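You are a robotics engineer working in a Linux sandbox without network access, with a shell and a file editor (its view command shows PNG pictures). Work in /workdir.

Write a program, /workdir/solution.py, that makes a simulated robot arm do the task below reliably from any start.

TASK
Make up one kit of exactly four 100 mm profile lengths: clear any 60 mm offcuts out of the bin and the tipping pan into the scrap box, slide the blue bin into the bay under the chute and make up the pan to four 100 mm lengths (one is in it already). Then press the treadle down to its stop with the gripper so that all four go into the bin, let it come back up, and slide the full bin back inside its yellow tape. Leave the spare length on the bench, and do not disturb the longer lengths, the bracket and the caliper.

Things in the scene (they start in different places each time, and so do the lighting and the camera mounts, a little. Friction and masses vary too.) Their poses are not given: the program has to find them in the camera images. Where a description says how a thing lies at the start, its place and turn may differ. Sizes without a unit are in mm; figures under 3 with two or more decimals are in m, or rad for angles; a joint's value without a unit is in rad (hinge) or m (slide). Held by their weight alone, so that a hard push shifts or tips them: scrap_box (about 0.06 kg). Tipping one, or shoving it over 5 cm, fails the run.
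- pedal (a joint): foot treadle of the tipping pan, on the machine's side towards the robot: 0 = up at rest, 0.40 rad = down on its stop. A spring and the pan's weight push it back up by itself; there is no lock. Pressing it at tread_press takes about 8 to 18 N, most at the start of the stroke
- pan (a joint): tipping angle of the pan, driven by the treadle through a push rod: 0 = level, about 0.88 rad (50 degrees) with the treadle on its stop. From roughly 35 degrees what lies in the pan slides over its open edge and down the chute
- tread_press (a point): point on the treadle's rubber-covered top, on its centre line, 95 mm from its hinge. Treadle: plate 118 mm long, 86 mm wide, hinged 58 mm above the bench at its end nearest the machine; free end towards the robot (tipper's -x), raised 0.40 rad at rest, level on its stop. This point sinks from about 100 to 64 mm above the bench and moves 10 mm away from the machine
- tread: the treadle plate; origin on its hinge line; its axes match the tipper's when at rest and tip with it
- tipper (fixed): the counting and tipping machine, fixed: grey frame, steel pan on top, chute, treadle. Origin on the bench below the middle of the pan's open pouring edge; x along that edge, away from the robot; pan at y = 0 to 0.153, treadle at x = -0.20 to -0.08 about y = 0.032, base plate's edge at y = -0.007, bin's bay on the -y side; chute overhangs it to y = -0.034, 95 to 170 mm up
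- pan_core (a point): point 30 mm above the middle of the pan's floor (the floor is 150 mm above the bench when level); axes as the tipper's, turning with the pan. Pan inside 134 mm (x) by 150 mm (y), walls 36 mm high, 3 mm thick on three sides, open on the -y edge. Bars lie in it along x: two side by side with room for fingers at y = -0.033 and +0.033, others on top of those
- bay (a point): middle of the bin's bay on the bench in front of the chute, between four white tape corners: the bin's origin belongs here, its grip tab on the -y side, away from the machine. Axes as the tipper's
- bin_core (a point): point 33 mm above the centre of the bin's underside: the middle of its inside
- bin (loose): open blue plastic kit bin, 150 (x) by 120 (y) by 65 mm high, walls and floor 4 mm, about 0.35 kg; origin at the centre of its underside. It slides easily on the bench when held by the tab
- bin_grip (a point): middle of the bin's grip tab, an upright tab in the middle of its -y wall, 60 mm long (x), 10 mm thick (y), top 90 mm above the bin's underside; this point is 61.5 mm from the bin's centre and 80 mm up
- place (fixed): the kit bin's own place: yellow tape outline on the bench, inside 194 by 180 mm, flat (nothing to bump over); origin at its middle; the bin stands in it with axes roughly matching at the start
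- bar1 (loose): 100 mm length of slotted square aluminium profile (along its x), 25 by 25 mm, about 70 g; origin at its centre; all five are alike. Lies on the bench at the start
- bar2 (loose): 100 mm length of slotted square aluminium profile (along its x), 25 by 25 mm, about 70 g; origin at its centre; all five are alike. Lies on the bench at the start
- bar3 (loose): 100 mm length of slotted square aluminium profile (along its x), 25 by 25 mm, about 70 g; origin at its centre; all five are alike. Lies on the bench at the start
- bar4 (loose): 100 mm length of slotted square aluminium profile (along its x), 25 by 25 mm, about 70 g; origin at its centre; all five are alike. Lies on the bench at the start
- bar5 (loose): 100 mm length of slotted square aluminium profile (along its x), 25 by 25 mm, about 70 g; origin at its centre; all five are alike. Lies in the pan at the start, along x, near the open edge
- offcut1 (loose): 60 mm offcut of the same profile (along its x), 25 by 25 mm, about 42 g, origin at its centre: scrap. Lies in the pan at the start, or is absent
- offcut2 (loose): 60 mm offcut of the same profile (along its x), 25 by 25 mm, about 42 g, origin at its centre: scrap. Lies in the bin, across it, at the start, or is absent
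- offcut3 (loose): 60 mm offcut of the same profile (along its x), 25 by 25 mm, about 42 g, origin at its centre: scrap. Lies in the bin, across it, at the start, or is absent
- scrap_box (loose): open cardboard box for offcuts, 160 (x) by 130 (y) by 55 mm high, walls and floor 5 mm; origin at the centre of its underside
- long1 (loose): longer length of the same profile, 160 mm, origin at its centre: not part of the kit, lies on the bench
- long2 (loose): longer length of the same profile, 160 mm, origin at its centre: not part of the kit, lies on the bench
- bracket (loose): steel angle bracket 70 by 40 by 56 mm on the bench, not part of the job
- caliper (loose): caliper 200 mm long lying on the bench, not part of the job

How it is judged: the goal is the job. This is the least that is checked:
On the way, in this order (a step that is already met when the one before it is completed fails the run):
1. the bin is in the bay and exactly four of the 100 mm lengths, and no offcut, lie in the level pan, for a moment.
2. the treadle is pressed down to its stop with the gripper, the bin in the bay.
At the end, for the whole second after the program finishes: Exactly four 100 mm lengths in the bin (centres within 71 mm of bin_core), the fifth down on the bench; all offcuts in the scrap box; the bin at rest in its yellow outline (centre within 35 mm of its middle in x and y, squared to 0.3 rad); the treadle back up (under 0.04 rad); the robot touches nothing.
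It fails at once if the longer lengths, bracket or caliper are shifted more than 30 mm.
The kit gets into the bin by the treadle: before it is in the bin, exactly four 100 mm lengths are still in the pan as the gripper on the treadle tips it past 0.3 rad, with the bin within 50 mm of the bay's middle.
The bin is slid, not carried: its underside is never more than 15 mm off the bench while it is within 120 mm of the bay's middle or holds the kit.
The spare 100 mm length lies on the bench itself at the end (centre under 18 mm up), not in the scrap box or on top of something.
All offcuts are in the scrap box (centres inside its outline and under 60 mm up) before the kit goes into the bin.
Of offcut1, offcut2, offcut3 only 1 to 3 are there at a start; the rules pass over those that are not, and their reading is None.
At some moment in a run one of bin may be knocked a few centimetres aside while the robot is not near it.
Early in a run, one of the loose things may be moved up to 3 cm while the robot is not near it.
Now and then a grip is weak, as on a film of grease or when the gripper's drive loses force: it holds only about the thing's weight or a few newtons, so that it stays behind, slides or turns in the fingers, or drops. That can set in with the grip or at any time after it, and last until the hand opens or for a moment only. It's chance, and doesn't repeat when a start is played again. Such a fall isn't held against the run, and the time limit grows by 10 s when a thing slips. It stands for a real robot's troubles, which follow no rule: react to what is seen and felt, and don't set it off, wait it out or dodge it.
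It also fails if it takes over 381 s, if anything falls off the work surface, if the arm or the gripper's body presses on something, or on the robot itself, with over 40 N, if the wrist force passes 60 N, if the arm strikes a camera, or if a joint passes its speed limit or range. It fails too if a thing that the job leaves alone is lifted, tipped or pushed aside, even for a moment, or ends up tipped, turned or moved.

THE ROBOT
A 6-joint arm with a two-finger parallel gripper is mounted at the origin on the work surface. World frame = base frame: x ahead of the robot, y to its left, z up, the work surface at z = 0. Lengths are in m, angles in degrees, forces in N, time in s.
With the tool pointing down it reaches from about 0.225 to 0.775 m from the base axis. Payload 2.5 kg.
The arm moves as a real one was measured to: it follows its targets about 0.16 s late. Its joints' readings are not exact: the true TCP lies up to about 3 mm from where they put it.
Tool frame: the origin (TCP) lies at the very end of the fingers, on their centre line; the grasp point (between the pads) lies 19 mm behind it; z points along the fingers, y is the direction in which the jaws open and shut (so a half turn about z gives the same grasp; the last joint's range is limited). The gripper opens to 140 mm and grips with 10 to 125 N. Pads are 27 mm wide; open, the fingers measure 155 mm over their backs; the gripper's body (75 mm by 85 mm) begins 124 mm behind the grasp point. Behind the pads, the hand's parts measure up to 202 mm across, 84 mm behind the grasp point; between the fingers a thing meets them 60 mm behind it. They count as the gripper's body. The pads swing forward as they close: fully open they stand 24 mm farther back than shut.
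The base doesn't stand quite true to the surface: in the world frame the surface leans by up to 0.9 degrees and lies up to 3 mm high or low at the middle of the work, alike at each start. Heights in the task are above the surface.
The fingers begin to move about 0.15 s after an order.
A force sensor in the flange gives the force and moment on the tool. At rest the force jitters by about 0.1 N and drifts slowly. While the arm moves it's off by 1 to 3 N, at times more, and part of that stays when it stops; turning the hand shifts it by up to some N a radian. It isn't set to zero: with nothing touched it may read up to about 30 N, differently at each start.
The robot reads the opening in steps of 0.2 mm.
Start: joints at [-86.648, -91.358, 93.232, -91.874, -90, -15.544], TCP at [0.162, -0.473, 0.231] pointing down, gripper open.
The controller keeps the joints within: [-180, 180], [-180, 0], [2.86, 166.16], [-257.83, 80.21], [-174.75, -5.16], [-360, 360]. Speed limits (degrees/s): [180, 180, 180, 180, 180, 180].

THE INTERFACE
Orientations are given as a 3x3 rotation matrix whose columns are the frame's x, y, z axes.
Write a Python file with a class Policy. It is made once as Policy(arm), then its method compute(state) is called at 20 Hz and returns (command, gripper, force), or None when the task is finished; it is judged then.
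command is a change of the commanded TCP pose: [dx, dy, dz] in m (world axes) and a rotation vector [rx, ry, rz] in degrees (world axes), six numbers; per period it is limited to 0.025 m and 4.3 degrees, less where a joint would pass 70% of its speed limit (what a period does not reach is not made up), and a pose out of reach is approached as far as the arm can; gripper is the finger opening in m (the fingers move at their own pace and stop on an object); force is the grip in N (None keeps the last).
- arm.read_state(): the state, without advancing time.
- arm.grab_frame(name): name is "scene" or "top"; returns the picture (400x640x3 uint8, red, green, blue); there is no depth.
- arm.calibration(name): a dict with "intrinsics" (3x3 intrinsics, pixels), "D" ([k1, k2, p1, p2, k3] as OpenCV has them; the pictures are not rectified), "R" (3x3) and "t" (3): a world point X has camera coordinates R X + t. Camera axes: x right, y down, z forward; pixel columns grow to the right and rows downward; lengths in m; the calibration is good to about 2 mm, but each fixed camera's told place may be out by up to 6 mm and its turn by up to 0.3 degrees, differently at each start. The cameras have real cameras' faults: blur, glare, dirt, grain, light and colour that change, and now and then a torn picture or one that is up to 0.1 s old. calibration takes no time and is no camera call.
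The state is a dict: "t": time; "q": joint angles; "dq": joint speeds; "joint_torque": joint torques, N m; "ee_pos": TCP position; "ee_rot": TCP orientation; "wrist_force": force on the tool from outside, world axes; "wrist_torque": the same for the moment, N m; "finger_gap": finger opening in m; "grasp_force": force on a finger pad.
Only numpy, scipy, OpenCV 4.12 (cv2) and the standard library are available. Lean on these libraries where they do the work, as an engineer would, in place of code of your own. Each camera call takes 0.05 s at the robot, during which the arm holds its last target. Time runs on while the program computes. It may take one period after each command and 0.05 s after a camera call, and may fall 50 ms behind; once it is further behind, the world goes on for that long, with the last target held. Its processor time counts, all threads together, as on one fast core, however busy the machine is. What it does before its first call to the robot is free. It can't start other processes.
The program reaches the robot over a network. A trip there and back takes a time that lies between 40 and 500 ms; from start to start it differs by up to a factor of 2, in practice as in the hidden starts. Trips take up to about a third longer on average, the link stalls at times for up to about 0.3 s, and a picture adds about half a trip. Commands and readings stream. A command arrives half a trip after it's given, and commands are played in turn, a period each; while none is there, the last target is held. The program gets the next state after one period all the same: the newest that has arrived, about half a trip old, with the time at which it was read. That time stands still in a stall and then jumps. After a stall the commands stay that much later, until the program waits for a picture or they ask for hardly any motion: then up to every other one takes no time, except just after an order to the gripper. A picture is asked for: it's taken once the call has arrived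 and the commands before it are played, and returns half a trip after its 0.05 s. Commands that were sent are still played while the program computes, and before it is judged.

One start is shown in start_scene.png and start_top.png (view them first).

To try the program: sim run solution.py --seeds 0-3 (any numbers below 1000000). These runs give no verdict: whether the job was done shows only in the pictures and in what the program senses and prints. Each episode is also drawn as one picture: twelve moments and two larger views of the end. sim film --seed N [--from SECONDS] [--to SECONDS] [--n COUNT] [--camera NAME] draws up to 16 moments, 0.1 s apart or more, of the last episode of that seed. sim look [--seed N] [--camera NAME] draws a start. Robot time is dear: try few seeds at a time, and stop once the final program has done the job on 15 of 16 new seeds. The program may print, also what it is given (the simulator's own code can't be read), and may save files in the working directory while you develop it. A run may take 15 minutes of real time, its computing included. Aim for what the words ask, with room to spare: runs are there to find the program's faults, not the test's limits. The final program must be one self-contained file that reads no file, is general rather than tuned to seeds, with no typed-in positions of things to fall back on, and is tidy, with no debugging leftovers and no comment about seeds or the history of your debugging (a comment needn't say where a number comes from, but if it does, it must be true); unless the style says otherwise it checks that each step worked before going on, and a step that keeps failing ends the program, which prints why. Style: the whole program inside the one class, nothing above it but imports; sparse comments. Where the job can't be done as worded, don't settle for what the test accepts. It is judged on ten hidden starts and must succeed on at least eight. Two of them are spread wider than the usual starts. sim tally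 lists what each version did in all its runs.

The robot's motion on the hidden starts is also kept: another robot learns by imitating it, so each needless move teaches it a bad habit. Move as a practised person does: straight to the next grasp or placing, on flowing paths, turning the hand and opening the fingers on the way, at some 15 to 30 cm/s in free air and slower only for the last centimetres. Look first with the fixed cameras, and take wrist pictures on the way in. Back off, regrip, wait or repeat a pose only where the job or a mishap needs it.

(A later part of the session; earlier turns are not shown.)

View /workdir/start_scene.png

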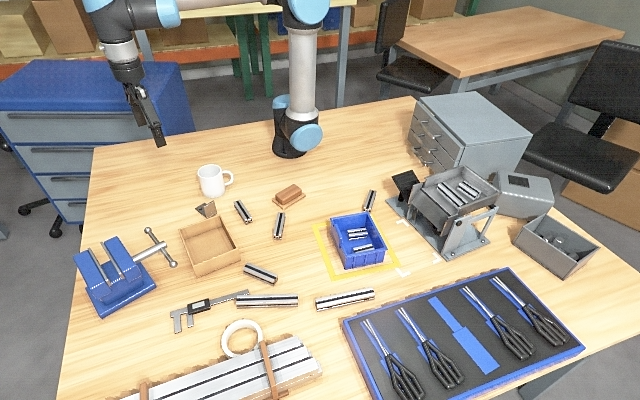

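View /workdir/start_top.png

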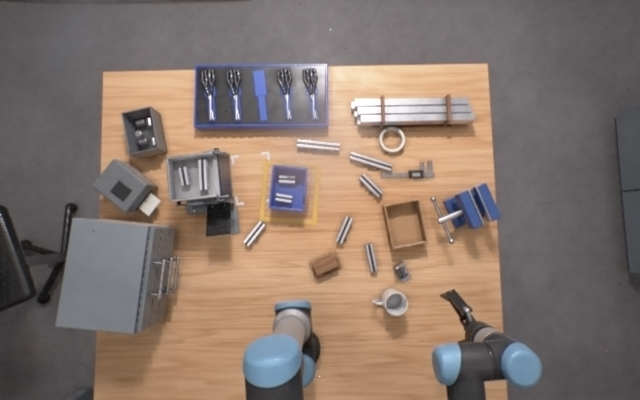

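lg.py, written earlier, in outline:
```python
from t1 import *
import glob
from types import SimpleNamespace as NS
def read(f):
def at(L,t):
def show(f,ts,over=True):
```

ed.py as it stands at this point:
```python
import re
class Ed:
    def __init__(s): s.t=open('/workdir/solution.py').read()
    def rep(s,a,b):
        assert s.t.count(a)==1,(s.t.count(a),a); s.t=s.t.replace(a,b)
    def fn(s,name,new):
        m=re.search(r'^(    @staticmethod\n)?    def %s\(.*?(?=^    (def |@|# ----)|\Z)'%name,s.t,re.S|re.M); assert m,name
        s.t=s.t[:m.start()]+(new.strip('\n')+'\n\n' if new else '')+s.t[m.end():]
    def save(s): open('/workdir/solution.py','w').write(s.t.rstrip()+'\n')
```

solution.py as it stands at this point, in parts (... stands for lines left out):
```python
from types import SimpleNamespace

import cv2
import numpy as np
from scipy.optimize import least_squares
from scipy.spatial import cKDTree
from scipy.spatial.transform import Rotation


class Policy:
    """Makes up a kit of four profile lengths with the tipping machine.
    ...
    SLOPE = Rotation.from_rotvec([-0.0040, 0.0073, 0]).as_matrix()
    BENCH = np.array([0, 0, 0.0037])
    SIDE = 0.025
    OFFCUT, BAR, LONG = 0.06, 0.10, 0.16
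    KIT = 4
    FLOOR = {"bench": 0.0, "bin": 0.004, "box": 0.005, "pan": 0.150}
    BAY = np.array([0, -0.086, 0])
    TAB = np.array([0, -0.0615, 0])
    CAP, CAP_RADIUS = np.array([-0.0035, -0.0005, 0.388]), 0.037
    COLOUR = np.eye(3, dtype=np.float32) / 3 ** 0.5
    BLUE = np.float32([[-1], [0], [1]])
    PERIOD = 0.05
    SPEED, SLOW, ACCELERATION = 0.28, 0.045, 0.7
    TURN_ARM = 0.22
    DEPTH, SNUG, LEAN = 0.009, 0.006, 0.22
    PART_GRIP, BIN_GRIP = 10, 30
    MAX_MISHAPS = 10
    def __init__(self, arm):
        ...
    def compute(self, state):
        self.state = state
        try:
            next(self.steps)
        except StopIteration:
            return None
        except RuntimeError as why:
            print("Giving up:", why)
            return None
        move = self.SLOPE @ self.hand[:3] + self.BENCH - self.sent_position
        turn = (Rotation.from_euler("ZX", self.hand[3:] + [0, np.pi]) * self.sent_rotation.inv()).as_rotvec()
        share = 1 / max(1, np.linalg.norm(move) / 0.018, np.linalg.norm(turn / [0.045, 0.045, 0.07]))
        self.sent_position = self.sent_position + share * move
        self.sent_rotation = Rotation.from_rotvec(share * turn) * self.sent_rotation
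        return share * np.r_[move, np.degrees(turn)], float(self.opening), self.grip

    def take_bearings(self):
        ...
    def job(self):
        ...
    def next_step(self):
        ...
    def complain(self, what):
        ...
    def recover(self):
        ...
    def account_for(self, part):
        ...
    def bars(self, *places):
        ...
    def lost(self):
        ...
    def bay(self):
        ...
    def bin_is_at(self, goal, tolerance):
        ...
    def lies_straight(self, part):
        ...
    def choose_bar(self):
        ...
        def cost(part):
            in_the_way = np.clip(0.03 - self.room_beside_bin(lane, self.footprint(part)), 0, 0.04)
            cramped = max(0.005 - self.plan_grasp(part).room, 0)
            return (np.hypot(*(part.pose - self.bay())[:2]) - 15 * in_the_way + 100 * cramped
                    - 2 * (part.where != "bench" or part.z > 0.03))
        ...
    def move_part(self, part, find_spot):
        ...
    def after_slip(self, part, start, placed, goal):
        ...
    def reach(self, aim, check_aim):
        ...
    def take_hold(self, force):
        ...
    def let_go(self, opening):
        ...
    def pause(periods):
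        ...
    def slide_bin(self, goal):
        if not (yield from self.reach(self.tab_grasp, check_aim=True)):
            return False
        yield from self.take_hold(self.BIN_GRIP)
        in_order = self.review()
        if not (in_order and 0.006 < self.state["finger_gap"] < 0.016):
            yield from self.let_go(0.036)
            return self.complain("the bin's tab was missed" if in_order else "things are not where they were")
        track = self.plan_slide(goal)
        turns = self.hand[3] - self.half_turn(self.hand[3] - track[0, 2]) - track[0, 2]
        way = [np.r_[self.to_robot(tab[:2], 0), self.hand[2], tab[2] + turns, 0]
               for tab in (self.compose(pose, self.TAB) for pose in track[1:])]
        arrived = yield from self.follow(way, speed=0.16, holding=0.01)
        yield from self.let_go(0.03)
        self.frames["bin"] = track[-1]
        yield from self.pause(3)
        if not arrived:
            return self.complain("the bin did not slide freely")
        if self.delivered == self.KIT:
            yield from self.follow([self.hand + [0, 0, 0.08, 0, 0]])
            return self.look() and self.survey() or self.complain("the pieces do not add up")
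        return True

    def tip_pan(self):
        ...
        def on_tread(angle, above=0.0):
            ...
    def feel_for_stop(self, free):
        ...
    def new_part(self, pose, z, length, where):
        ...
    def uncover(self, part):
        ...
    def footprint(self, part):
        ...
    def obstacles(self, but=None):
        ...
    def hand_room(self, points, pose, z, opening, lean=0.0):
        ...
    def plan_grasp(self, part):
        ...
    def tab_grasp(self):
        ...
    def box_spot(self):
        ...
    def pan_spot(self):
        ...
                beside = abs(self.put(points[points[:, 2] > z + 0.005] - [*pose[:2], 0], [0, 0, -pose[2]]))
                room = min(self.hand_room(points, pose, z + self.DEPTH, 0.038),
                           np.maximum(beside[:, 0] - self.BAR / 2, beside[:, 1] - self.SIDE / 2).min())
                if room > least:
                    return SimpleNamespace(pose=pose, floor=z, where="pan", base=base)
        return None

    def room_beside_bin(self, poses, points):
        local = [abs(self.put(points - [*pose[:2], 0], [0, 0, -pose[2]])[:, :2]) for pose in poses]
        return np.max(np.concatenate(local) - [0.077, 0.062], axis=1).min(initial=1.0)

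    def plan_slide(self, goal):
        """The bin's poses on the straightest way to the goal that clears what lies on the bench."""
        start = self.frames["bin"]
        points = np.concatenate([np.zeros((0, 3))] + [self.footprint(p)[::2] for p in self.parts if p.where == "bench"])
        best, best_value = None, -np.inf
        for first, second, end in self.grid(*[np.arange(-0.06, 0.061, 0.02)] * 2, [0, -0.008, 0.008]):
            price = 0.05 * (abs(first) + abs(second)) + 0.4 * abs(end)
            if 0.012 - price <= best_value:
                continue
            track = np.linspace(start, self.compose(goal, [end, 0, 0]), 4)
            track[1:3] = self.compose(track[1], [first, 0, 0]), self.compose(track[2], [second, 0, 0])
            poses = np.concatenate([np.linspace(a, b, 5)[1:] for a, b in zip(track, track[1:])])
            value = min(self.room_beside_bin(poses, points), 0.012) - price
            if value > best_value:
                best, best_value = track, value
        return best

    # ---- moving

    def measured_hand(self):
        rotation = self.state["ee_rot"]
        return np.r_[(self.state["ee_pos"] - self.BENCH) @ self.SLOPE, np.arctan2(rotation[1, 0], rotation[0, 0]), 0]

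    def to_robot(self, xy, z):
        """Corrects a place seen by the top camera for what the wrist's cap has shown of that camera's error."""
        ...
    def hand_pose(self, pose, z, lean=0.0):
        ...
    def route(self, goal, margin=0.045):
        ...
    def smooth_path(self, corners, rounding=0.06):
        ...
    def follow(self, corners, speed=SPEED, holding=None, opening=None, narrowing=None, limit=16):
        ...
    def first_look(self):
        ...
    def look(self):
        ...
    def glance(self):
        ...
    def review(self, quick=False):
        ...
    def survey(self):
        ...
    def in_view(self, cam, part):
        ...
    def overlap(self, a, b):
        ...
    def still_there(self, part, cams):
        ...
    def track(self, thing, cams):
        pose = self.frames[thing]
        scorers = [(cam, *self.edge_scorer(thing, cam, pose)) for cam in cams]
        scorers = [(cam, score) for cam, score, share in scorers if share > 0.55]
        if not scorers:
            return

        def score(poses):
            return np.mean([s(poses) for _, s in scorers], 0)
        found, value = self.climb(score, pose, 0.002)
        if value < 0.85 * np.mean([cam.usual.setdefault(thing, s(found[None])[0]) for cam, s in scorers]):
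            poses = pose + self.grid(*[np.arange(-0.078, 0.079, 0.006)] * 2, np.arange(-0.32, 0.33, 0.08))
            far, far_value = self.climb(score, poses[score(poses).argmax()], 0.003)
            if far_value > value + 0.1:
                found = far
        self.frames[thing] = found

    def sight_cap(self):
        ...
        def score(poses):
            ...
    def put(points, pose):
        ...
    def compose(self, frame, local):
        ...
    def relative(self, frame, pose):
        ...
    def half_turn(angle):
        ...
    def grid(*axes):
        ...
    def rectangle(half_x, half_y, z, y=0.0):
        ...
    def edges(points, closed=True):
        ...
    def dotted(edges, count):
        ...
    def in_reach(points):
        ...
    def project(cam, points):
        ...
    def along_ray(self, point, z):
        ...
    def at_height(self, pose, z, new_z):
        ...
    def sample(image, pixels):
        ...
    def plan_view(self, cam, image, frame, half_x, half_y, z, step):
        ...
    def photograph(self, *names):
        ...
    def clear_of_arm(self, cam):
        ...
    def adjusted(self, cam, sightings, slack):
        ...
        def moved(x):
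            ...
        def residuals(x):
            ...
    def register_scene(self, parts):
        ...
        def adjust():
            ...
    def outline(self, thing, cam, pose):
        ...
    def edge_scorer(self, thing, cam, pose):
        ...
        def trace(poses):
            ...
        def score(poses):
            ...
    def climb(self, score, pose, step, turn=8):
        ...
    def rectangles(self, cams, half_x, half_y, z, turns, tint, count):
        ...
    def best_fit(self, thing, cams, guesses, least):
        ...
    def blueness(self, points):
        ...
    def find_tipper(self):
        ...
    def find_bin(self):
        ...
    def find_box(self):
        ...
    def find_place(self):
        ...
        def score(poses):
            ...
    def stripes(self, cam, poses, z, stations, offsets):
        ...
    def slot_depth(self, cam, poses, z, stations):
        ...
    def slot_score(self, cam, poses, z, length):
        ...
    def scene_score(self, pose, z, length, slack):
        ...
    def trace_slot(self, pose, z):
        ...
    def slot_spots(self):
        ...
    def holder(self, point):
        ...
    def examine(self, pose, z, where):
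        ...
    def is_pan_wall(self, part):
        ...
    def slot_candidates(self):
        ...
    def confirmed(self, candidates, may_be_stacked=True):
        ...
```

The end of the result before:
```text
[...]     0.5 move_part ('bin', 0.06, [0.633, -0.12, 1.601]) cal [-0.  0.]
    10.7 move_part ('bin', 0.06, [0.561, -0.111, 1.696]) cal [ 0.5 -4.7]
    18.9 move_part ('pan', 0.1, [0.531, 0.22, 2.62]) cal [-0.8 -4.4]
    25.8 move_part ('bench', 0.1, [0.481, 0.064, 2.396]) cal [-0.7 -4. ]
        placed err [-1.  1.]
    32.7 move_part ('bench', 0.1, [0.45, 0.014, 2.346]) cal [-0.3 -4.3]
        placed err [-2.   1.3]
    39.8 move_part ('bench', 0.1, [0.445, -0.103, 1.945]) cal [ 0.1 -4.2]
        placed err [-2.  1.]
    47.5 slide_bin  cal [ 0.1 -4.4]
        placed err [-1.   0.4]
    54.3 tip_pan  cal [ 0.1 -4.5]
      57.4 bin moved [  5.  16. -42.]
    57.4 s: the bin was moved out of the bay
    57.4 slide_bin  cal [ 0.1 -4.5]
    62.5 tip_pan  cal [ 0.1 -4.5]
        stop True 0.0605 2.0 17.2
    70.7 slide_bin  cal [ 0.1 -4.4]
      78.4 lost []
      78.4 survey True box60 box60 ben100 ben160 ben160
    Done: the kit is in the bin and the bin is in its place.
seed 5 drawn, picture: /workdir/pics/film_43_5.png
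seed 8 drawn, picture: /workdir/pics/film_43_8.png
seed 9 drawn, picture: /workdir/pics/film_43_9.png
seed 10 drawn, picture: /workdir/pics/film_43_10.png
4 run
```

```bash
cd /workdir && export OPENBLAS_NUM_THREADS=1; python3 lg.py tr 19741_4912 35.5 40.5 2; python3 lg.py ov 19741_4912 36.0 42.6 49
```

View /workdir/pics/a.png

```text
35.51 [ 616.2 -216.7  127.5] [ 620.5 -128.3  161.2] [ -7.7  -2.  -10.1] [-0.12 -0.17  0.1 ] [-0.01  0.  ] [-0.  0.] 36 35.9 0.0
35.60 [ 616.  -220.5  123.7] [ 619.4 -152.6  153.6] [-8.6 -1.6 -8.9] [-0.16 -0.17  0.11] [-0.01  0.  ] [ 0. -0.] 36 35.9 0.0
35.71 [ 615.9 -223.1  120. ] [ 618.2 -179.2  144.6] [-7.1 -1.2 -9.1] [-0.21 -0.18  0.11] [-0.01  0.  ] [-0. -0.] 36 35.9 0.0
35.81 [ 615.8 -225.5  116.3] [ 617.2 -198.3  136.7] [-7.7 -2.4 -9.2] [-0.26 -0.18  0.12] [-0.01  0.  ] [-0. -0.] 36 35.9 0.0
35.91 [ 615.7 -228.   112.5] [ 616.5 -210.9  130.3] [-8.1 -1.5 -9.1] [-0.25 -0.17  0.12] [-0.01  0.  ] [-0.  0.] 36 35.9 0.0
36.00 [ 615.6 -229.   111. ] [ 616.1 -217.3  125.8] [-8.1 -2.  -9.2] [-0.19 -0.19  0.14] [-0.01  0.  ] [-0.  0.] 36 35.9 0.0
36.45 [ 615.7 -229.   107.2] [ 615.6 -228.5  111.6] [-7.9 -2.2 -8.9] [-0.14 -0.18  0.12] [-0.01  0.  ] [-0.  0.] 36 35.9 0.0
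36.45 [ 616.  -229.    96.5] [ 615.6 -228.5  111.6] [-7.9 -2.2 -8.9] [-0.14 -0.18  0.12] [-0.02  0.  ] [-0.  0.] 36 35.9 0.0
36.68 [ 616.  -229.    87.8] [ 615.6 -228.9  111. ] [-7.5 -1.4 -8.9] [-0.11 -0.19  0.12] [-0.02  0.  ] [-0.  0.] 36 35.9 0.0
36.79 [ 616.  -229.    83.3] [ 615.6 -229.   111. ] [-7.5 -1.6 -8.8] [-0.11 -0.17  0.12] [-0.02  0.  ] [ 0. -0.] 36 35.9 0.0
36.87 [ 616.  -229.    78.8] [ 615.7 -229.   110.3] [-7.  -1.5 -8.1] [-0.09 -0.17  0.11] [-0.02  0.  ] [ 0. -0.] 16 35.9 0.0
36.98 [ 616.  -229.    74.3] [ 616.  -229.1  104.7] [-7.  -2.  -7.3] [-0.09 -0.17  0.13] [-0.02  0.  ] [ 0. -0.] 16 35.9 0.0
37.08 [ 616.  -229.    71.1] [ 616.  -229.1   96.7] [-7.9 -1.7 -8.7] [-0.1  -0.2   0.12] [-0.02  0.  ] [ 0. -0.] 16 35.9 0.0
37.19 [ 616. -229.   71.] [ 616.  -229.    88.3] [-7.6 -2.2 -8.8] [-0.09 -0.17  0.12] [-0.02  0.  ] [-0.  0.] 0 35.9 0.0
38.14 [ 616. -229.   71.] [ 616.2 -229.1   71.2] [-6.9 -1.  -7.2] [-0.08 -0.19  0.12] [-0.02  0.  ] [ 0. -0.] 0 8.4 30.8
38.26 [ 616. -229.   71.] [ 616.2 -229.    71.2] [-7.6 -0.4 -6.6] [ 0.22 -0.14  0.14] [-0.02  0.  ] [ 0. -0.] 0 8.4 30.9
38.36 [ 616. -229.   71.] [ 616.2 -228.9   71.2] [-7.6 -0.8 -6.5] [ 0.19 -0.15  0.14] [-0.02  0.  ] [ 0. -0.] 0 8.4 30.9
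38.44 [ 616. -229.   71.] [ 616.2 -228.7   71.2] [-7.2 -1.8 -7.5] [-0.2  -0.17  0.14] [-0.02  0.  ] [ 0. -0.] 0 8.4 30.8
38.57 [ 616. -229.   71.] [ 616.2 -228.9   71.2] [-7.6 -0.6 -6.6] [ 0.19 -0.11  0.14] [-0.02  0.  ] [ 0. -0.] 0 8.4 30.8
38.65 [ 616. -229.   71.] [ 616.2 -228.9   71.2] [-7.6 -0.6 -6.7] [ 0.26 -0.13  0.12] [-0.02  0.  ] [0. 0.] 0 8.4 30.9
38.73 [ 616. -229.   71.] [ 616.2 -228.9   71.2] [-7.4 -0.4 -6.8] [ 0.3  -0.12  0.13] [-0.02  0.  ] [0. 0.] 0 8.4 30.9
38.86 [ 616. -229.   71.] [ 616.2 -228.9   71.2] [-7.5 -0.6 -6.8] [ 0.3  -0.12  0.13] [-0.02  0.  ] [0. 0.] 0 8.4 30.9
38.96 [ 616. -229.   71.] [ 616.2 -228.9   71.2] [-7.4 -0.3 -6.8] [ 0.3  -0.13  0.15] [-0.02  0.  ] [0. 0.] 0 8.4 30.9
39.07 [ 616. -229.   71.] [ 616.2 -228.9   71.2] [-7.5 -0.4 -6.7] [ 0.31 -0.11  0.14] [-0.02  0.  ] [0. 0.] 30 8.4 30.9
39.16 [ 616. -229.   71.] [ 616.2 -228.9   71.2] [-7.4 -0.3 -6.9] [ 0.32 -0.12  0.13] [-0.02  0.  ] [0. 0.] 30 8.4 30.9
39.27 [ 616. -229.   71.] [ 616.2 -228.9   71.2] [-7.5 -0.2 -6.9] [ 0.32 -0.12  0.14] [-0.02  0.  ] [0. 0.] 30 8.4 30.9
39.36 [ 616.  -229.    74.8] [ 616.2 -228.9   71.2] [-7.4 -0.2 -6.6] [ 0.31 -0.13  0.14] [-0.02  0.  ] [0. 0.] 30 8.4 30.9
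39.46 [ 616.  -229.1   85.7] [ 616.1 -229.    71.1] [-7.6 -2.  -9. ] [-0.11 -0.14  0.13] [-0.02  0.  ] [0. 0.] 30 14.5 0.0
39.56 [ 610.8 -231.9   95.8] [ 616. -229.   71.] [-7.4 -1.5 -8.9] [-0.12 -0.18  0.14] [-0.03  0.  ] [ 0. -0.] 30 29.9 0.0
39.62 [ 598.1 -238.7  103.8] [ 616.  -229.    71.1] [-7.3 -2.  -9.1] [-0.12 -0.17  0.13] [-0.07  0.  ] [-0.  0.] 30 29.9 0.0
39.77 [ 579.2 -248.8  111. ] [ 615.9 -228.9   76.1] [ -7.4  -1.6 -10.7] [-0.11 -0.18  0.12] [-0.12  0.  ] [-0.  0.] 30 29.9 0.0
39.86 [ 557.9 -260.3  117.1] [ 615.6 -229.3   83. ] [ -7.   -1.4 -10.1] [-0.07 -0.25  0.12] [-0.17  0.  ] [-0.  0.] 30 29.9 0.0
39.93 [ 536.5 -271.8  123. ] [ 613.3 -230.5   89.4] [-6.4 -0.6 -9.7] [-0.07 -0.31  0.1 ] [-0.23  0.  ] [-0.  0.] 30 29.9 0.0
40.07 [ 515.1 -283.3  128.9] [ 601.  -237.2  100.5] [-5.7 -0.6 -9.3] [-0.05 -0.28  0.14] [-0.29  0.  ] [0. 0.] 30 29.9 0.0
40.14 [ 493.7 -294.8  134.8] [ 589.4 -243.6  106.3] [-6.6 -1.6 -8.3] [-0.08 -0.23  0.13] [-0.35  0.  ] [0. 0.] 30 29.9 0.0
40.26 [ 472.3 -306.3  140.7] [ 567.  -255.9  114.2] [-7.1 -2.1 -8.6] [-0.12 -0.2   0.13] [-0.4  0. ] [0. 0.] 30 29.9 0.0
40.33 [ 450.9 -317.8  146.6] [ 551.5 -264.3  118.8] [-7.  -2.5 -9.7] [-0.14 -0.18  0.14] [-0.46  0.  ] [ 0. -0.] 30 29.9 0.0
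40.45 [ 429.5 -329.3  152.5] [ 526.8 -277.6  125.8] [-7.2 -1.5 -8. ] [-0.12 -0.14  0.13] [-0.52  0.  ] [0. 0.] 30 29.9 0.0
36.4417
42.7417
49.175
```

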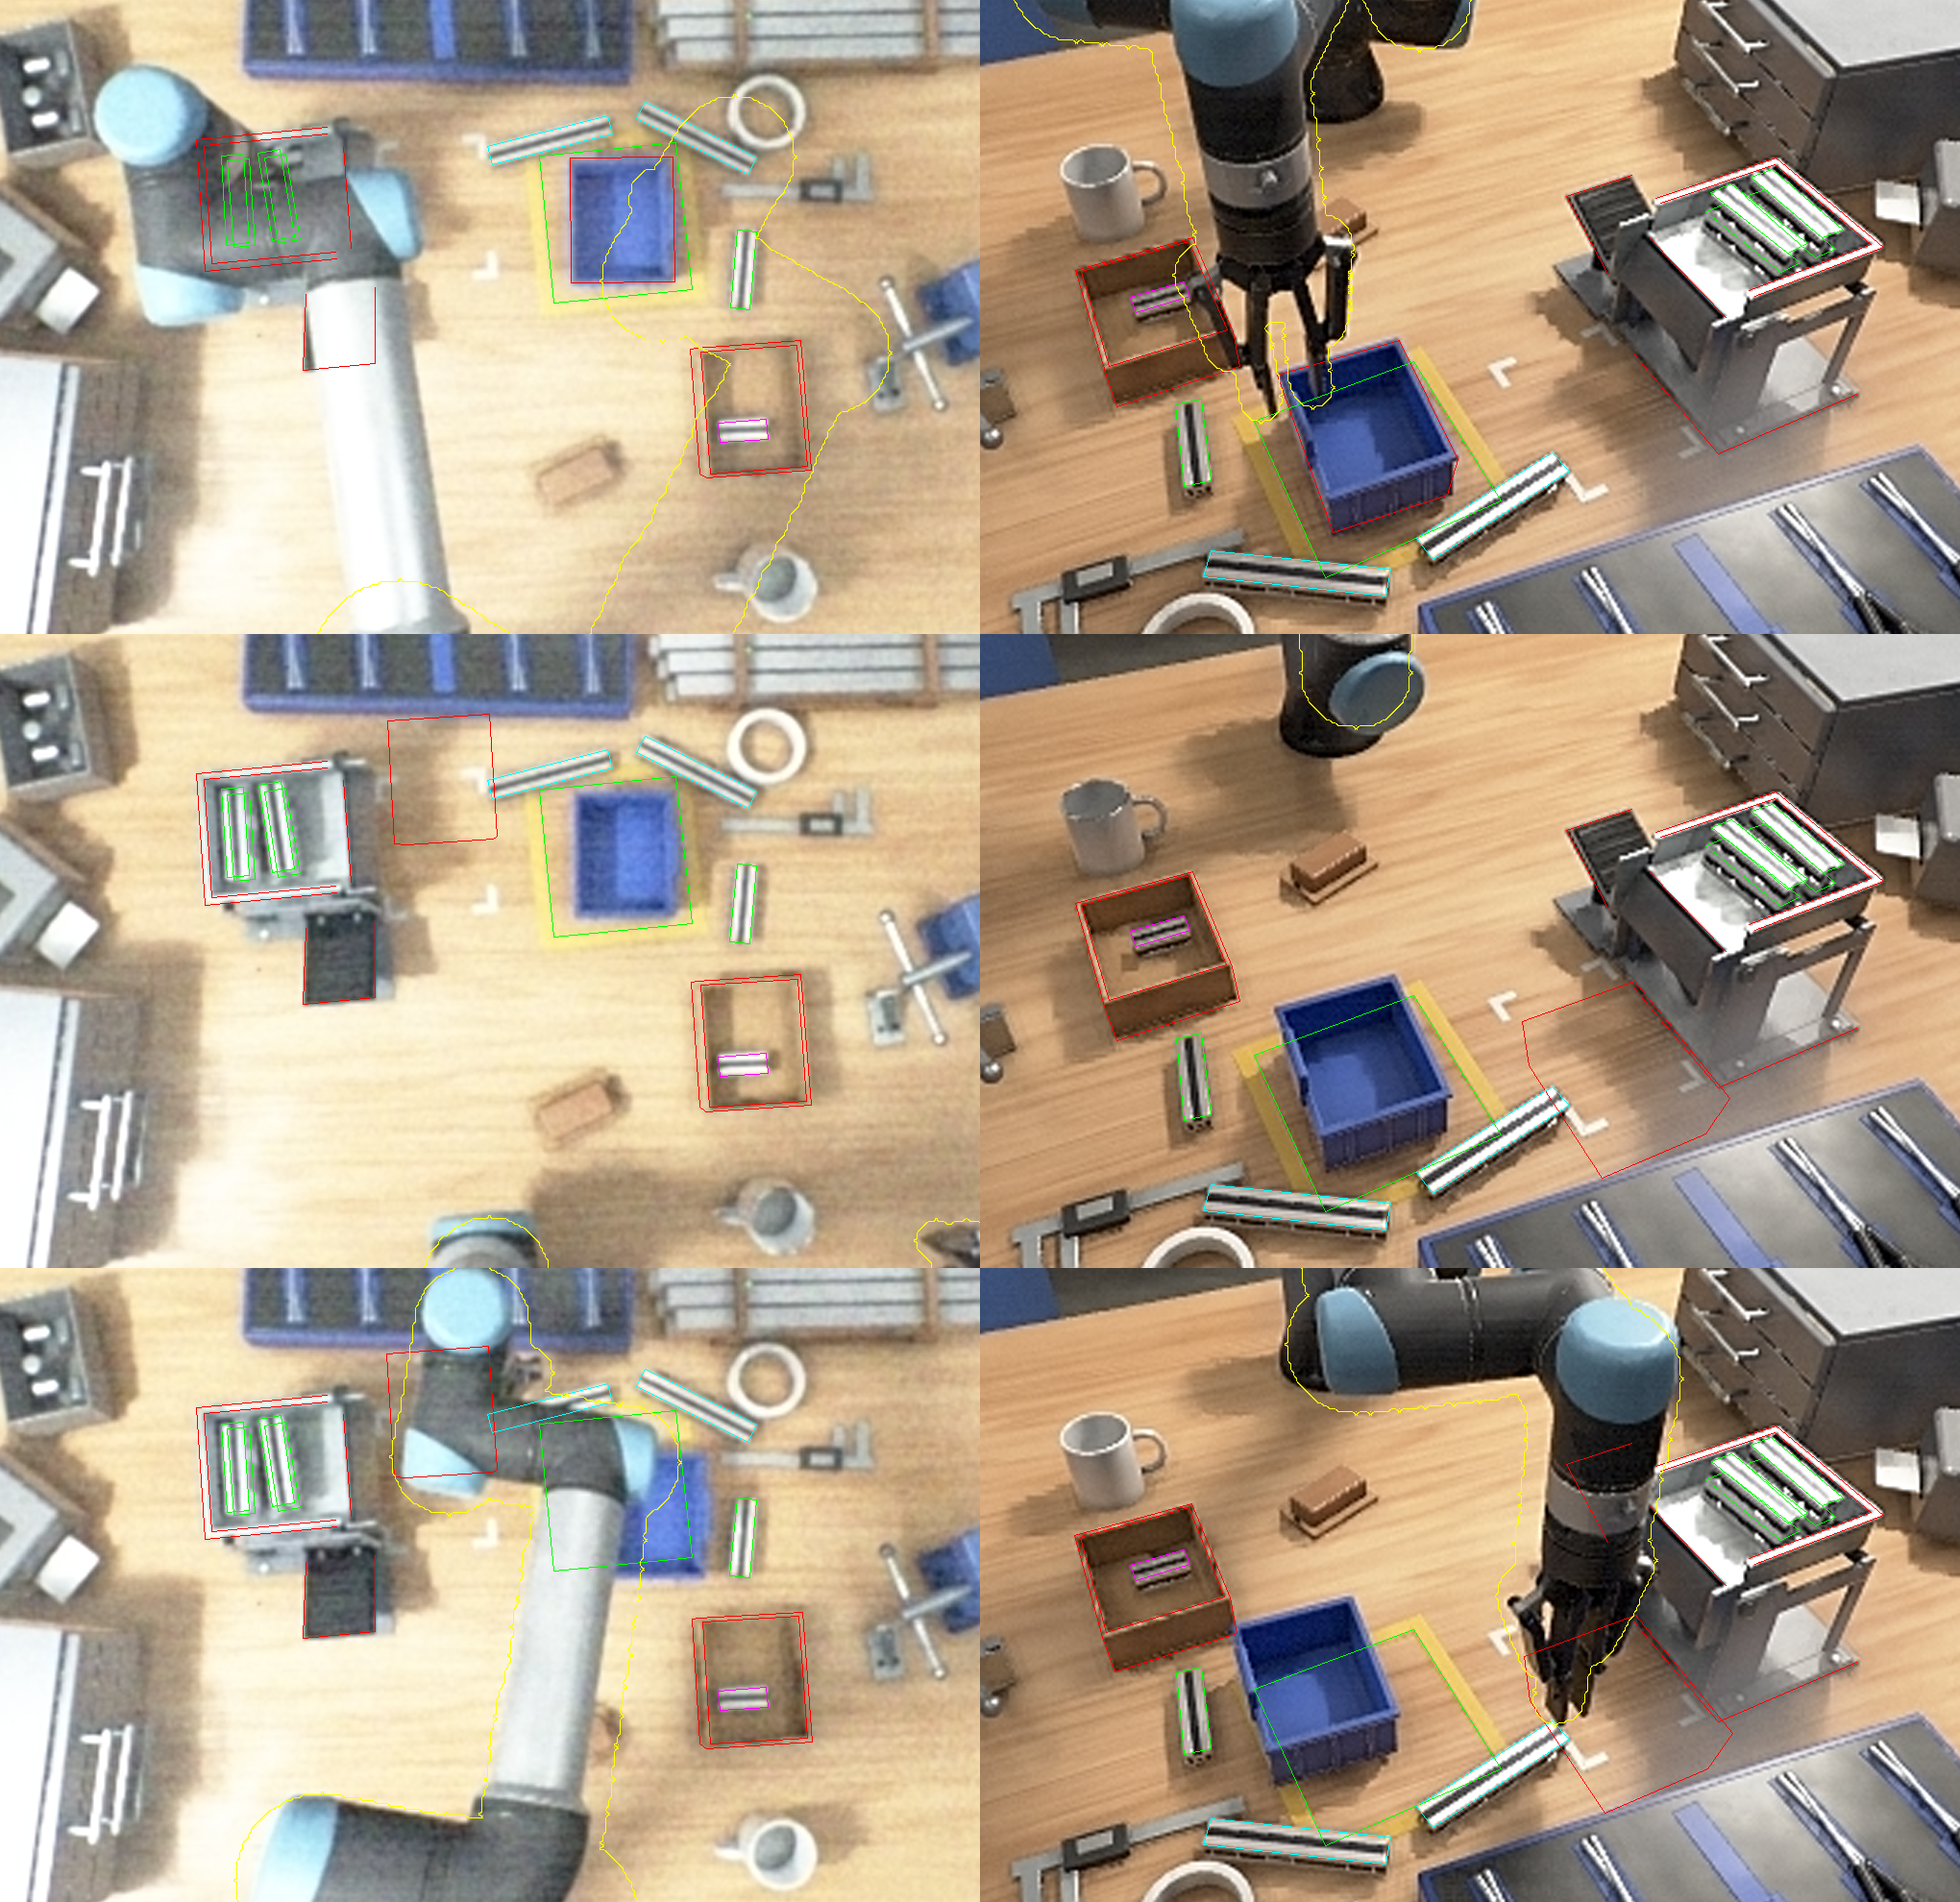

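```bash
cd /workdir && export OPENBLAS_NUM_THREADS=1; python3 lg.py tr 19741_4912 37.1 38.9 1; cat > t21.py <<'EOF'
from lg import *
L=read('19741_4912')
for x in L:
    s=x[1] if x[0]=='st' else x[3] if x[0] in('pic','belief') else None
    if s and 37<s['t']<38.4: print(x[0],s['t'],s['wrist_force'].round(1),s['finger_gap'],s['grasp_force'])
P,_=at(L,38);print(P.frames,P.bay());tr=P.plan_slide(P.bay());print(tr)
pts=np.concatenate([P.footprint(p) for p in P.parts if p.where=='bench'])
print([round(P.room_beside_bin([q],pts)*1e3) for a,b in zip(tr,tr[1:]) for q in np.linspace(a,b,5)])
EOF
python3 t21.py
```

```text
37.13 [ 616. -229.   71.] [ 616.  -229.    92.1] [-7.6 -2.  -8.9] [-0.1  -0.16  0.13] [-0.02  0.  ] [-0.  0.] 16 35.9 0.0
37.19 [ 616. -229.   71.] [ 616.  -229.    88.3] [-7.6 -2.2 -8.8] [-0.09 -0.17  0.12] [-0.02  0.  ] [-0.  0.] 0 35.9 0.0
37.67 [ 616.2 -228.    71. ] [ 616.  -229.    71.4] [-7.  -1.5 -9.3] [-0.11 -0.18  0.11] [-0.02  0.  ] [-0.  0.] 0 15.9 0.0
38.14 [ 616. -229.   71.] [ 616.2 -229.1   71.2] [-6.9 -1.  -7.2] [-0.08 -0.19  0.12] [-0.02  0.  ] [ 0. -0.] 0 8.4 30.8
38.22 [ 616. -229.   71.] [ 616.2 -229.    71.2] [-7.4 -0.3 -6.4] [ 0.25 -0.15  0.14] [-0.02  0.  ] [ 0. -0.] 0 8.4 30.9
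38.26 [ 616. -229.   71.] [ 616.2 -229.    71.2] [-7.6 -0.4 -6.6] [ 0.22 -0.14  0.14] [-0.02  0.  ] [ 0. -0.] 0 8.4 30.9
38.31 [ 616. -229.   71.] [ 616.2 -229.    71.2] [-7.3 -0.6 -6.6] [ 0.24 -0.13  0.13] [-0.02  0.  ] [ 0. -0.] 0 8.4 30.9
38.36 [ 616. -229.   71.] [ 616.2 -228.9   71.2] [-7.6 -0.8 -6.5] [ 0.19 -0.15  0.14] [-0.02  0.  ] [ 0. -0.] 0 8.4 30.9
38.41 [ 616. -229.   71.] [ 616.2 -228.8   71.2] [-7.4 -0.9 -6.7] [ 0.06 -0.11  0.12] [-0.02  0.  ] [ 0. -0.] 0 8.4 30.8
38.44 [ 616. -229.   71.] [ 616.2 -228.7   71.2] [-7.2 -1.8 -7.5] [-0.2  -0.17  0.14] [-0.02  0.  ] [ 0. -0.] 0 8.4 30.8
38.51 [ 616. -229.   71.] [ 616.2 -228.8   71.2] [-7.4 -1.1 -6.8] [ 0.1  -0.16  0.15] [-0.02  0.  ] [ 0. -0.] 0 8.4 30.8
38.57 [ 616. -229.   71.] [ 616.2 -228.9   71.2] [-7.6 -0.6 -6.6] [ 0.19 -0.11  0.14] [-0.02  0.  ] [ 0. -0.] 0 8.4 30.8
38.61 [ 616. -229.   71.] [ 616.2 -228.9   71.2] [-7.6 -0.5 -6.7] [ 0.26 -0.13  0.15] [-0.02  0.  ] [ 0. -0.] 0 8.4 30.9
38.65 [ 616. -229.   71.] [ 616.2 -228.9   71.2] [-7.6 -0.6 -6.7] [ 0.26 -0.13  0.12] [-0.02  0.  ] [0. 0.] 0 8.4 30.9
38.68 [ 616. -229.   71.] [ 616.2 -228.9   71.2] [-7.4 -0.4 -6.9] [ 0.29 -0.12  0.15] [-0.02  0.  ] [0. 0.] 0 8.4 30.9
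38.73 [ 616. -229.   71.] [ 616.2 -228.9   71.2] [-7.4 -0.4 -6.8] [ 0.3  -0.12  0.13] [-0.02  0.  ] [0. 0.] 0 8.4 30.9
38.81 [ 616. -229.   71.] [ 616.2 -228.9   71.2] [-7.6 -0.2 -6.6] [ 0.31 -0.13  0.14] [-0.02  0.  ] [0. 0.] 0 8.4 30.9
38.86 [ 616. -229.   71.] [ 616.2 -228.9   71.2] [-7.5 -0.6 -6.8] [ 0.3  -0.12  0.13] [-0.02  0.  ] [0. 0.] 0 8.4 30.9
st 37.0167 [-6.9 -1.6 -7.7] 0.035909 0.0
st 37.075 [-7.9 -1.7 -8.7] 0.035909 0.0
st 37.1333 [-7.6 -2.  -8.9] 0.035909 0.0
pic 37.6417 [-7.  -1.8 -9.4] 0.015906 0.0
st 37.1917 [-7.6 -2.2 -8.8] 0.035909 0.0
pic 38.025 [-10.3  -3.1   9.2] 0.008435 26.583040952682495
belief 38.025 [-10.3  -3.1   9.2] 0.008435 26.583040952682495
st 37.6667 [-7.  -1.5 -9.3] 0.015906 0.0
st 38.1417 [-6.9 -1.  -7.2] 0.008435 30.835672616958618
st 38.2167 [-7.4 -0.3 -6.4] 0.008435 30.881749391555786
st 38.2583 [-7.6 -0.4 -6.6] 0.008435 30.86001455783844
st 38.3083 [-7.3 -0.6 -6.6] 0.008435 30.85918128490448
st 38.3583 [-7.6 -0.8 -6.5] 0.008435 30.86161494255066
{'tipper': array([0.64554949, 0.16200894, 0.065     ]), 'bin': array([ 0.6245, -0.164 , -0.007 ]), 'box': array([ 0.385625, -0.317375,  0.037   ]), 'place': array([ 0.63 , -0.157,  0.071])} [0.65113555 0.07619055 0.065     ]
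[[ 0.6245     -0.164      -0.007     ]
 [ 0.63337852 -0.08393648  0.017     ]
 [ 0.60229065 -0.00551251  0.041     ]
 [ 0.65113555  0.07619055  0.065     ]]
[24, 18, 13, 7, 1, 1, 4, 12, 19, 26, 26, 13, 0, -4, 13]
```

```bash
cd /workdir && cat > e23.py <<'EOF'
from ed import Ed
e=Ed()
e.rep('''from scipy.optimize''','''from scipy.ndimage import gaussian_filter1d
from scipy.optimize''')
e.rep('''        self.state = state
        try:''','''        self.state = max(state, self.state, key=lambda s: s["t"])
        try:''')
e.rep('''        way = [np.r_[self.to_robot(tab[:2], 0), self.hand[2], tab[2] + turns, 0]
               for tab in (self.compose(pose, self.TAB) for pose in track[1:])]
        arrived = yield from self.follow(way, speed=0.16, holding=0.01)
        yield from self.let_go(0.03)
        self.frames["bin"] = track[-1]
''','''        way = np.array([np.r_[self.to_robot(tab[:2], 0), self.hand[2], tab[2] + turns, 0]
                        for tab in (self.compose(pose, self.TAB) for pose in track)])
        way += np.linspace(self.hand - way[0], 0, len(way))
        arrived = yield from self.follow(way[1:], speed=0.16, holding=0.01, limit=28)
        yield from self.let_go(0.03)
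        left_at = self.hand if self.slipped_at is None else self.slipped_at
        self.frames["bin"] = track[np.linalg.norm((way - left_at)[:, :2], axis=1).argmin()]
''')
e.fn('room_beside_bin','''    def room_beside_bin(self, poses, points):
        """For each pose of the bin, how far it stays from the points."""
        local = np.array([abs(self.put(points - [*pose[:2], 0], [0, 0, -pose[2]])[:, :2]) for pose in poses])
        return (local - [0.077, 0.062]).max(2).min(1, initial=1.0)
''')
e.rep('''self.room_beside_bin(lane, self.footprint(part)), 0''','''self.room_beside_bin(lane, self.footprint(part)).min(), 0''')
e.fn('plan_slide','''    def plan_slide(self, goal):
        """The bin's poses on the straightest way to the goal that clears what lies on the bench."""
        start = self.frames["bin"]
        points = np.concatenate([np.zeros((0, 3))] + [self.footprint(p)[::2] for p in self.parts if p.where == "bench"])
        line = start + np.outer(np.clip(np.linspace(-0.1, 1.1, 25), 0, 1), goal - start)
        shifts = self.grid(np.arange(-30, 31) * 0.002, [0], [0])
        size = abs(shifts[:, 0])
        cost, sources = 1e3 * size, []
        for pose in line[1:]:
            arriving = cost + np.subtract.outer(shifts[:, 0], shifts[:, 0]) ** 2
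            crowding = np.maximum(0.014 - self.room_beside_bin(self.compose(pose, shifts), points), 0)
            sources.append(arriving.argmin(1))
            cost = arriving.min(1) + 8 * crowding ** 2 + 0.003 * size ** 2
        chosen = [(cost + 6 * size ** 2 + (size > 0.009)).argmin()]
        for source in sources[::-1]:
            chosen.insert(0, source[chosen[0]])
        smooth = gaussian_filter1d(shifts[chosen], 1, axis=0, mode="nearest")
        smooth[[0, -1]] = shifts[chosen][[0, -1]]
        return np.array([self.compose(pose, shift) for pose, shift in zip(line, smooth)])[::2]
''')
e.rep('''        if value < 0.85 * np.mean([cam.usual.setdefault(thing, s(found[None])[0]) for cam, s in scorers]):
''','''        usual = np.mean([cam.usual.setdefault(thing, s(found[None])[0]) for cam, s in scorers])
        if value < 0.85 * usual:
''')
e.rep('''            if far_value > value + 0.1:
                found = far
''','''            if far_value < 0.5 * usual and thing == "bin" and len(scorers) == 2:
                found = self.find_bin()
            elif far_value > value + 0.1:
                found = far
''')
e.save()
EOF
python3 e23.py; export OPENBLAS_NUM_THREADS=1; cat > t21.py <<'EOF'
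from lg import *
np.set_printoptions(linewidth=200,suppress=True,precision=3)
for f,t in(('19741_4912',38),('19741_5274',51.5),('19741_7898',51.5),('19741_7898',60),('19741_6226',60)):
  L=read(f)
  P,_=at(L,t)
  for goal in (P.bay(),P.frames['place']):
    t0=time.time();tr=P.plan_slide(goal);print(f,round(time.time()-t0,3),tr[0],goal,tr[-1]);print(' x',(tr[:,0]*1e3).round())
    pts=np.concatenate([P.footprint(p) for p in P.parts if p.where=='bench'])
    print(' room',(P.room_beside_bin([q for a,b in zip(tr,tr[1:]) for q in np.linspace(a,b,3)[1:]],pts)*1e3).round())
    P.frames['bin']=tr[-1]
P,_=at(read('19741_4912'),42.6);P.frames['bin']=P.bay();P.top.usual['bin']=P.scene.usual['bin']=2.1;P.track('bin',[P.scene,P.top]);print(P.frames)
EOF
python3 t21.py
```

```text
19741_4912 0.059 [ 0.625 -0.164 -0.007] [0.651 0.076 0.065] [0.649 0.076 0.065]
 x [624. 620. 619. 618. 616. 615. 614. 614. 613. 612. 612. 626. 649.]
 room [25. 26. 25. 24. 21. 20. 18. 17. 16. 15. 15. 15. 15. 15. 15. 15. 15. 15. 14. 13.  5. 15. 13. 13.]
19741_4912 0.059 [0.649 0.076 0.065] [ 0.63  -0.157  0.071] [ 0.63  -0.157  0.071]
 x [649. 626. 612. 612. 613. 615. 616. 618. 620. 622. 624. 626. 630.]
 room [13. 15.  6. 13. 14. 15. 15. 14. 14. 14. 15. 15. 15. 15. 15. 16. 17. 19. 20. 21. 22. 25. 23. 21.]
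19741_5274 0.04 [ 0.653 -0.009 -0.07 ] [ 0.533  0.173 -0.055] [ 0.533  0.173 -0.055]
 x [653. 648. 639. 629. 617. 605. 593. 581. 569. 557. 545. 533. 533.]
 room [ 11.  13.  19.  24.  30.  35.  42.  48.  55.  61.  68.  75.  81.  88.  94. 100. 107. 113. 120. 126. 133. 139. 139. 139.]
19741_5274 0.045 [ 0.533  0.173 -0.055] [ 0.598 -0.006 -0.086] [ 0.598 -0.006 -0.086]
 x [533. 533. 540. 546. 553. 559. 566. 572. 579. 585. 592. 598. 598.]
 room [139. 139. 135. 132. 128. 125. 121. 117. 114. 110. 106. 102.  98.  95.  91.  87.  83.  79.  75.  71.  67.  63.  63.  63.]
19741_7898 0.039 [ 0.6   -0.122  0.028] [ 0.519  0.096 -0.09 ] [ 0.519  0.096 -0.09 ]
 x [600. 600. 592. 584. 576. 567. 559. 551. 543. 535. 527. 519. 519.]
 room [ 33.  33.  37.  46.  50.  59.  63.  72.  77.  86.  91.  98. 103. 108. 113. 119. 124. 129. 133. 138. 143. 149. 149. 149.]
19741_7898 0.039 [ 0.519  0.096 -0.09 ] [ 0.6   -0.132  0.06 ] [ 0.6   -0.132  0.06 ]
 x [519. 519. 527. 535. 543. 551. 559. 567. 576. 584. 592. 600. 600.]
 room [149. 149. 143. 138. 133. 128. 123. 117. 112. 106. 101.  96.  88.  83.  74.  69.  60.  56.  47.  42.  35.  27.  27.  27.]
19741_7898 0.049 [ 0.524  0.113 -0.1  ] [ 0.519  0.096 -0.09 ] [ 0.519  0.096 -0.09 ]
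 x [524. 524. 524. 523. 523. 522. 521. 521. 520. 520. 519. 519. 519.]
 room [145. 145. 145. 145. 145. 145. 145. 146. 146. 146. 146. 146. 147. 147. 147. 147. 147. 147. 148. 148. 148. 148. 148. 148.]
19741_7898 0.052 [ 0.519  0.096 -0.09 ] [ 0.6   -0.132  0.06 ] [ 0.6   -0.132  0.06 ]
 x [519. 519. 527. 535. 543. 551. 559. 567. 576. 584. 592. 600. 600.]
 room [148. 148. 143. 138. 133. 128. 123. 117. 111. 106. 101.  96.  89.  83.  75.  69.  61.  55.  48.  41.  35.  27.  27.  27.]
19741_6226 0.036 [ 0.585 -0.02  -0.051] [0.641 0.082 0.065] [0.641 0.082 0.065]
 x [585. 585. 591. 596. 602. 608. 613. 619. 624. 630. 636. 641. 641.]
 room [85. 85. 82. 79. 76. 72. 69. 66. 63. 60. 57. 53. 50. 47. 44. 41. 39. 36. 33. 31. 28. 25. 25. 25.]
19741_6226 0.038 [0.641 0.082 0.065] [ 0.57  -0.056 -0.045] [ 0.57  -0.056 -0.045]
 x [641. 641. 634. 627. 620. 613. 606. 598. 591. 584. 577. 570. 570.]
 room [25. 25. 28. 31. 35. 38. 42. 46. 49. 52. 56. 60. 63. 67. 71. 75. 79. 83. 87. 82. 76. 70. 70. 70.]
{'tipper': array([0.646, 0.162, 0.065]), 'bin': array([ 0.624, -0.167, -0.015]), 'box': array([ 0.386, -0.317,  0.033]), 'place': array([ 0.63 , -0.157,  0.071])}
```

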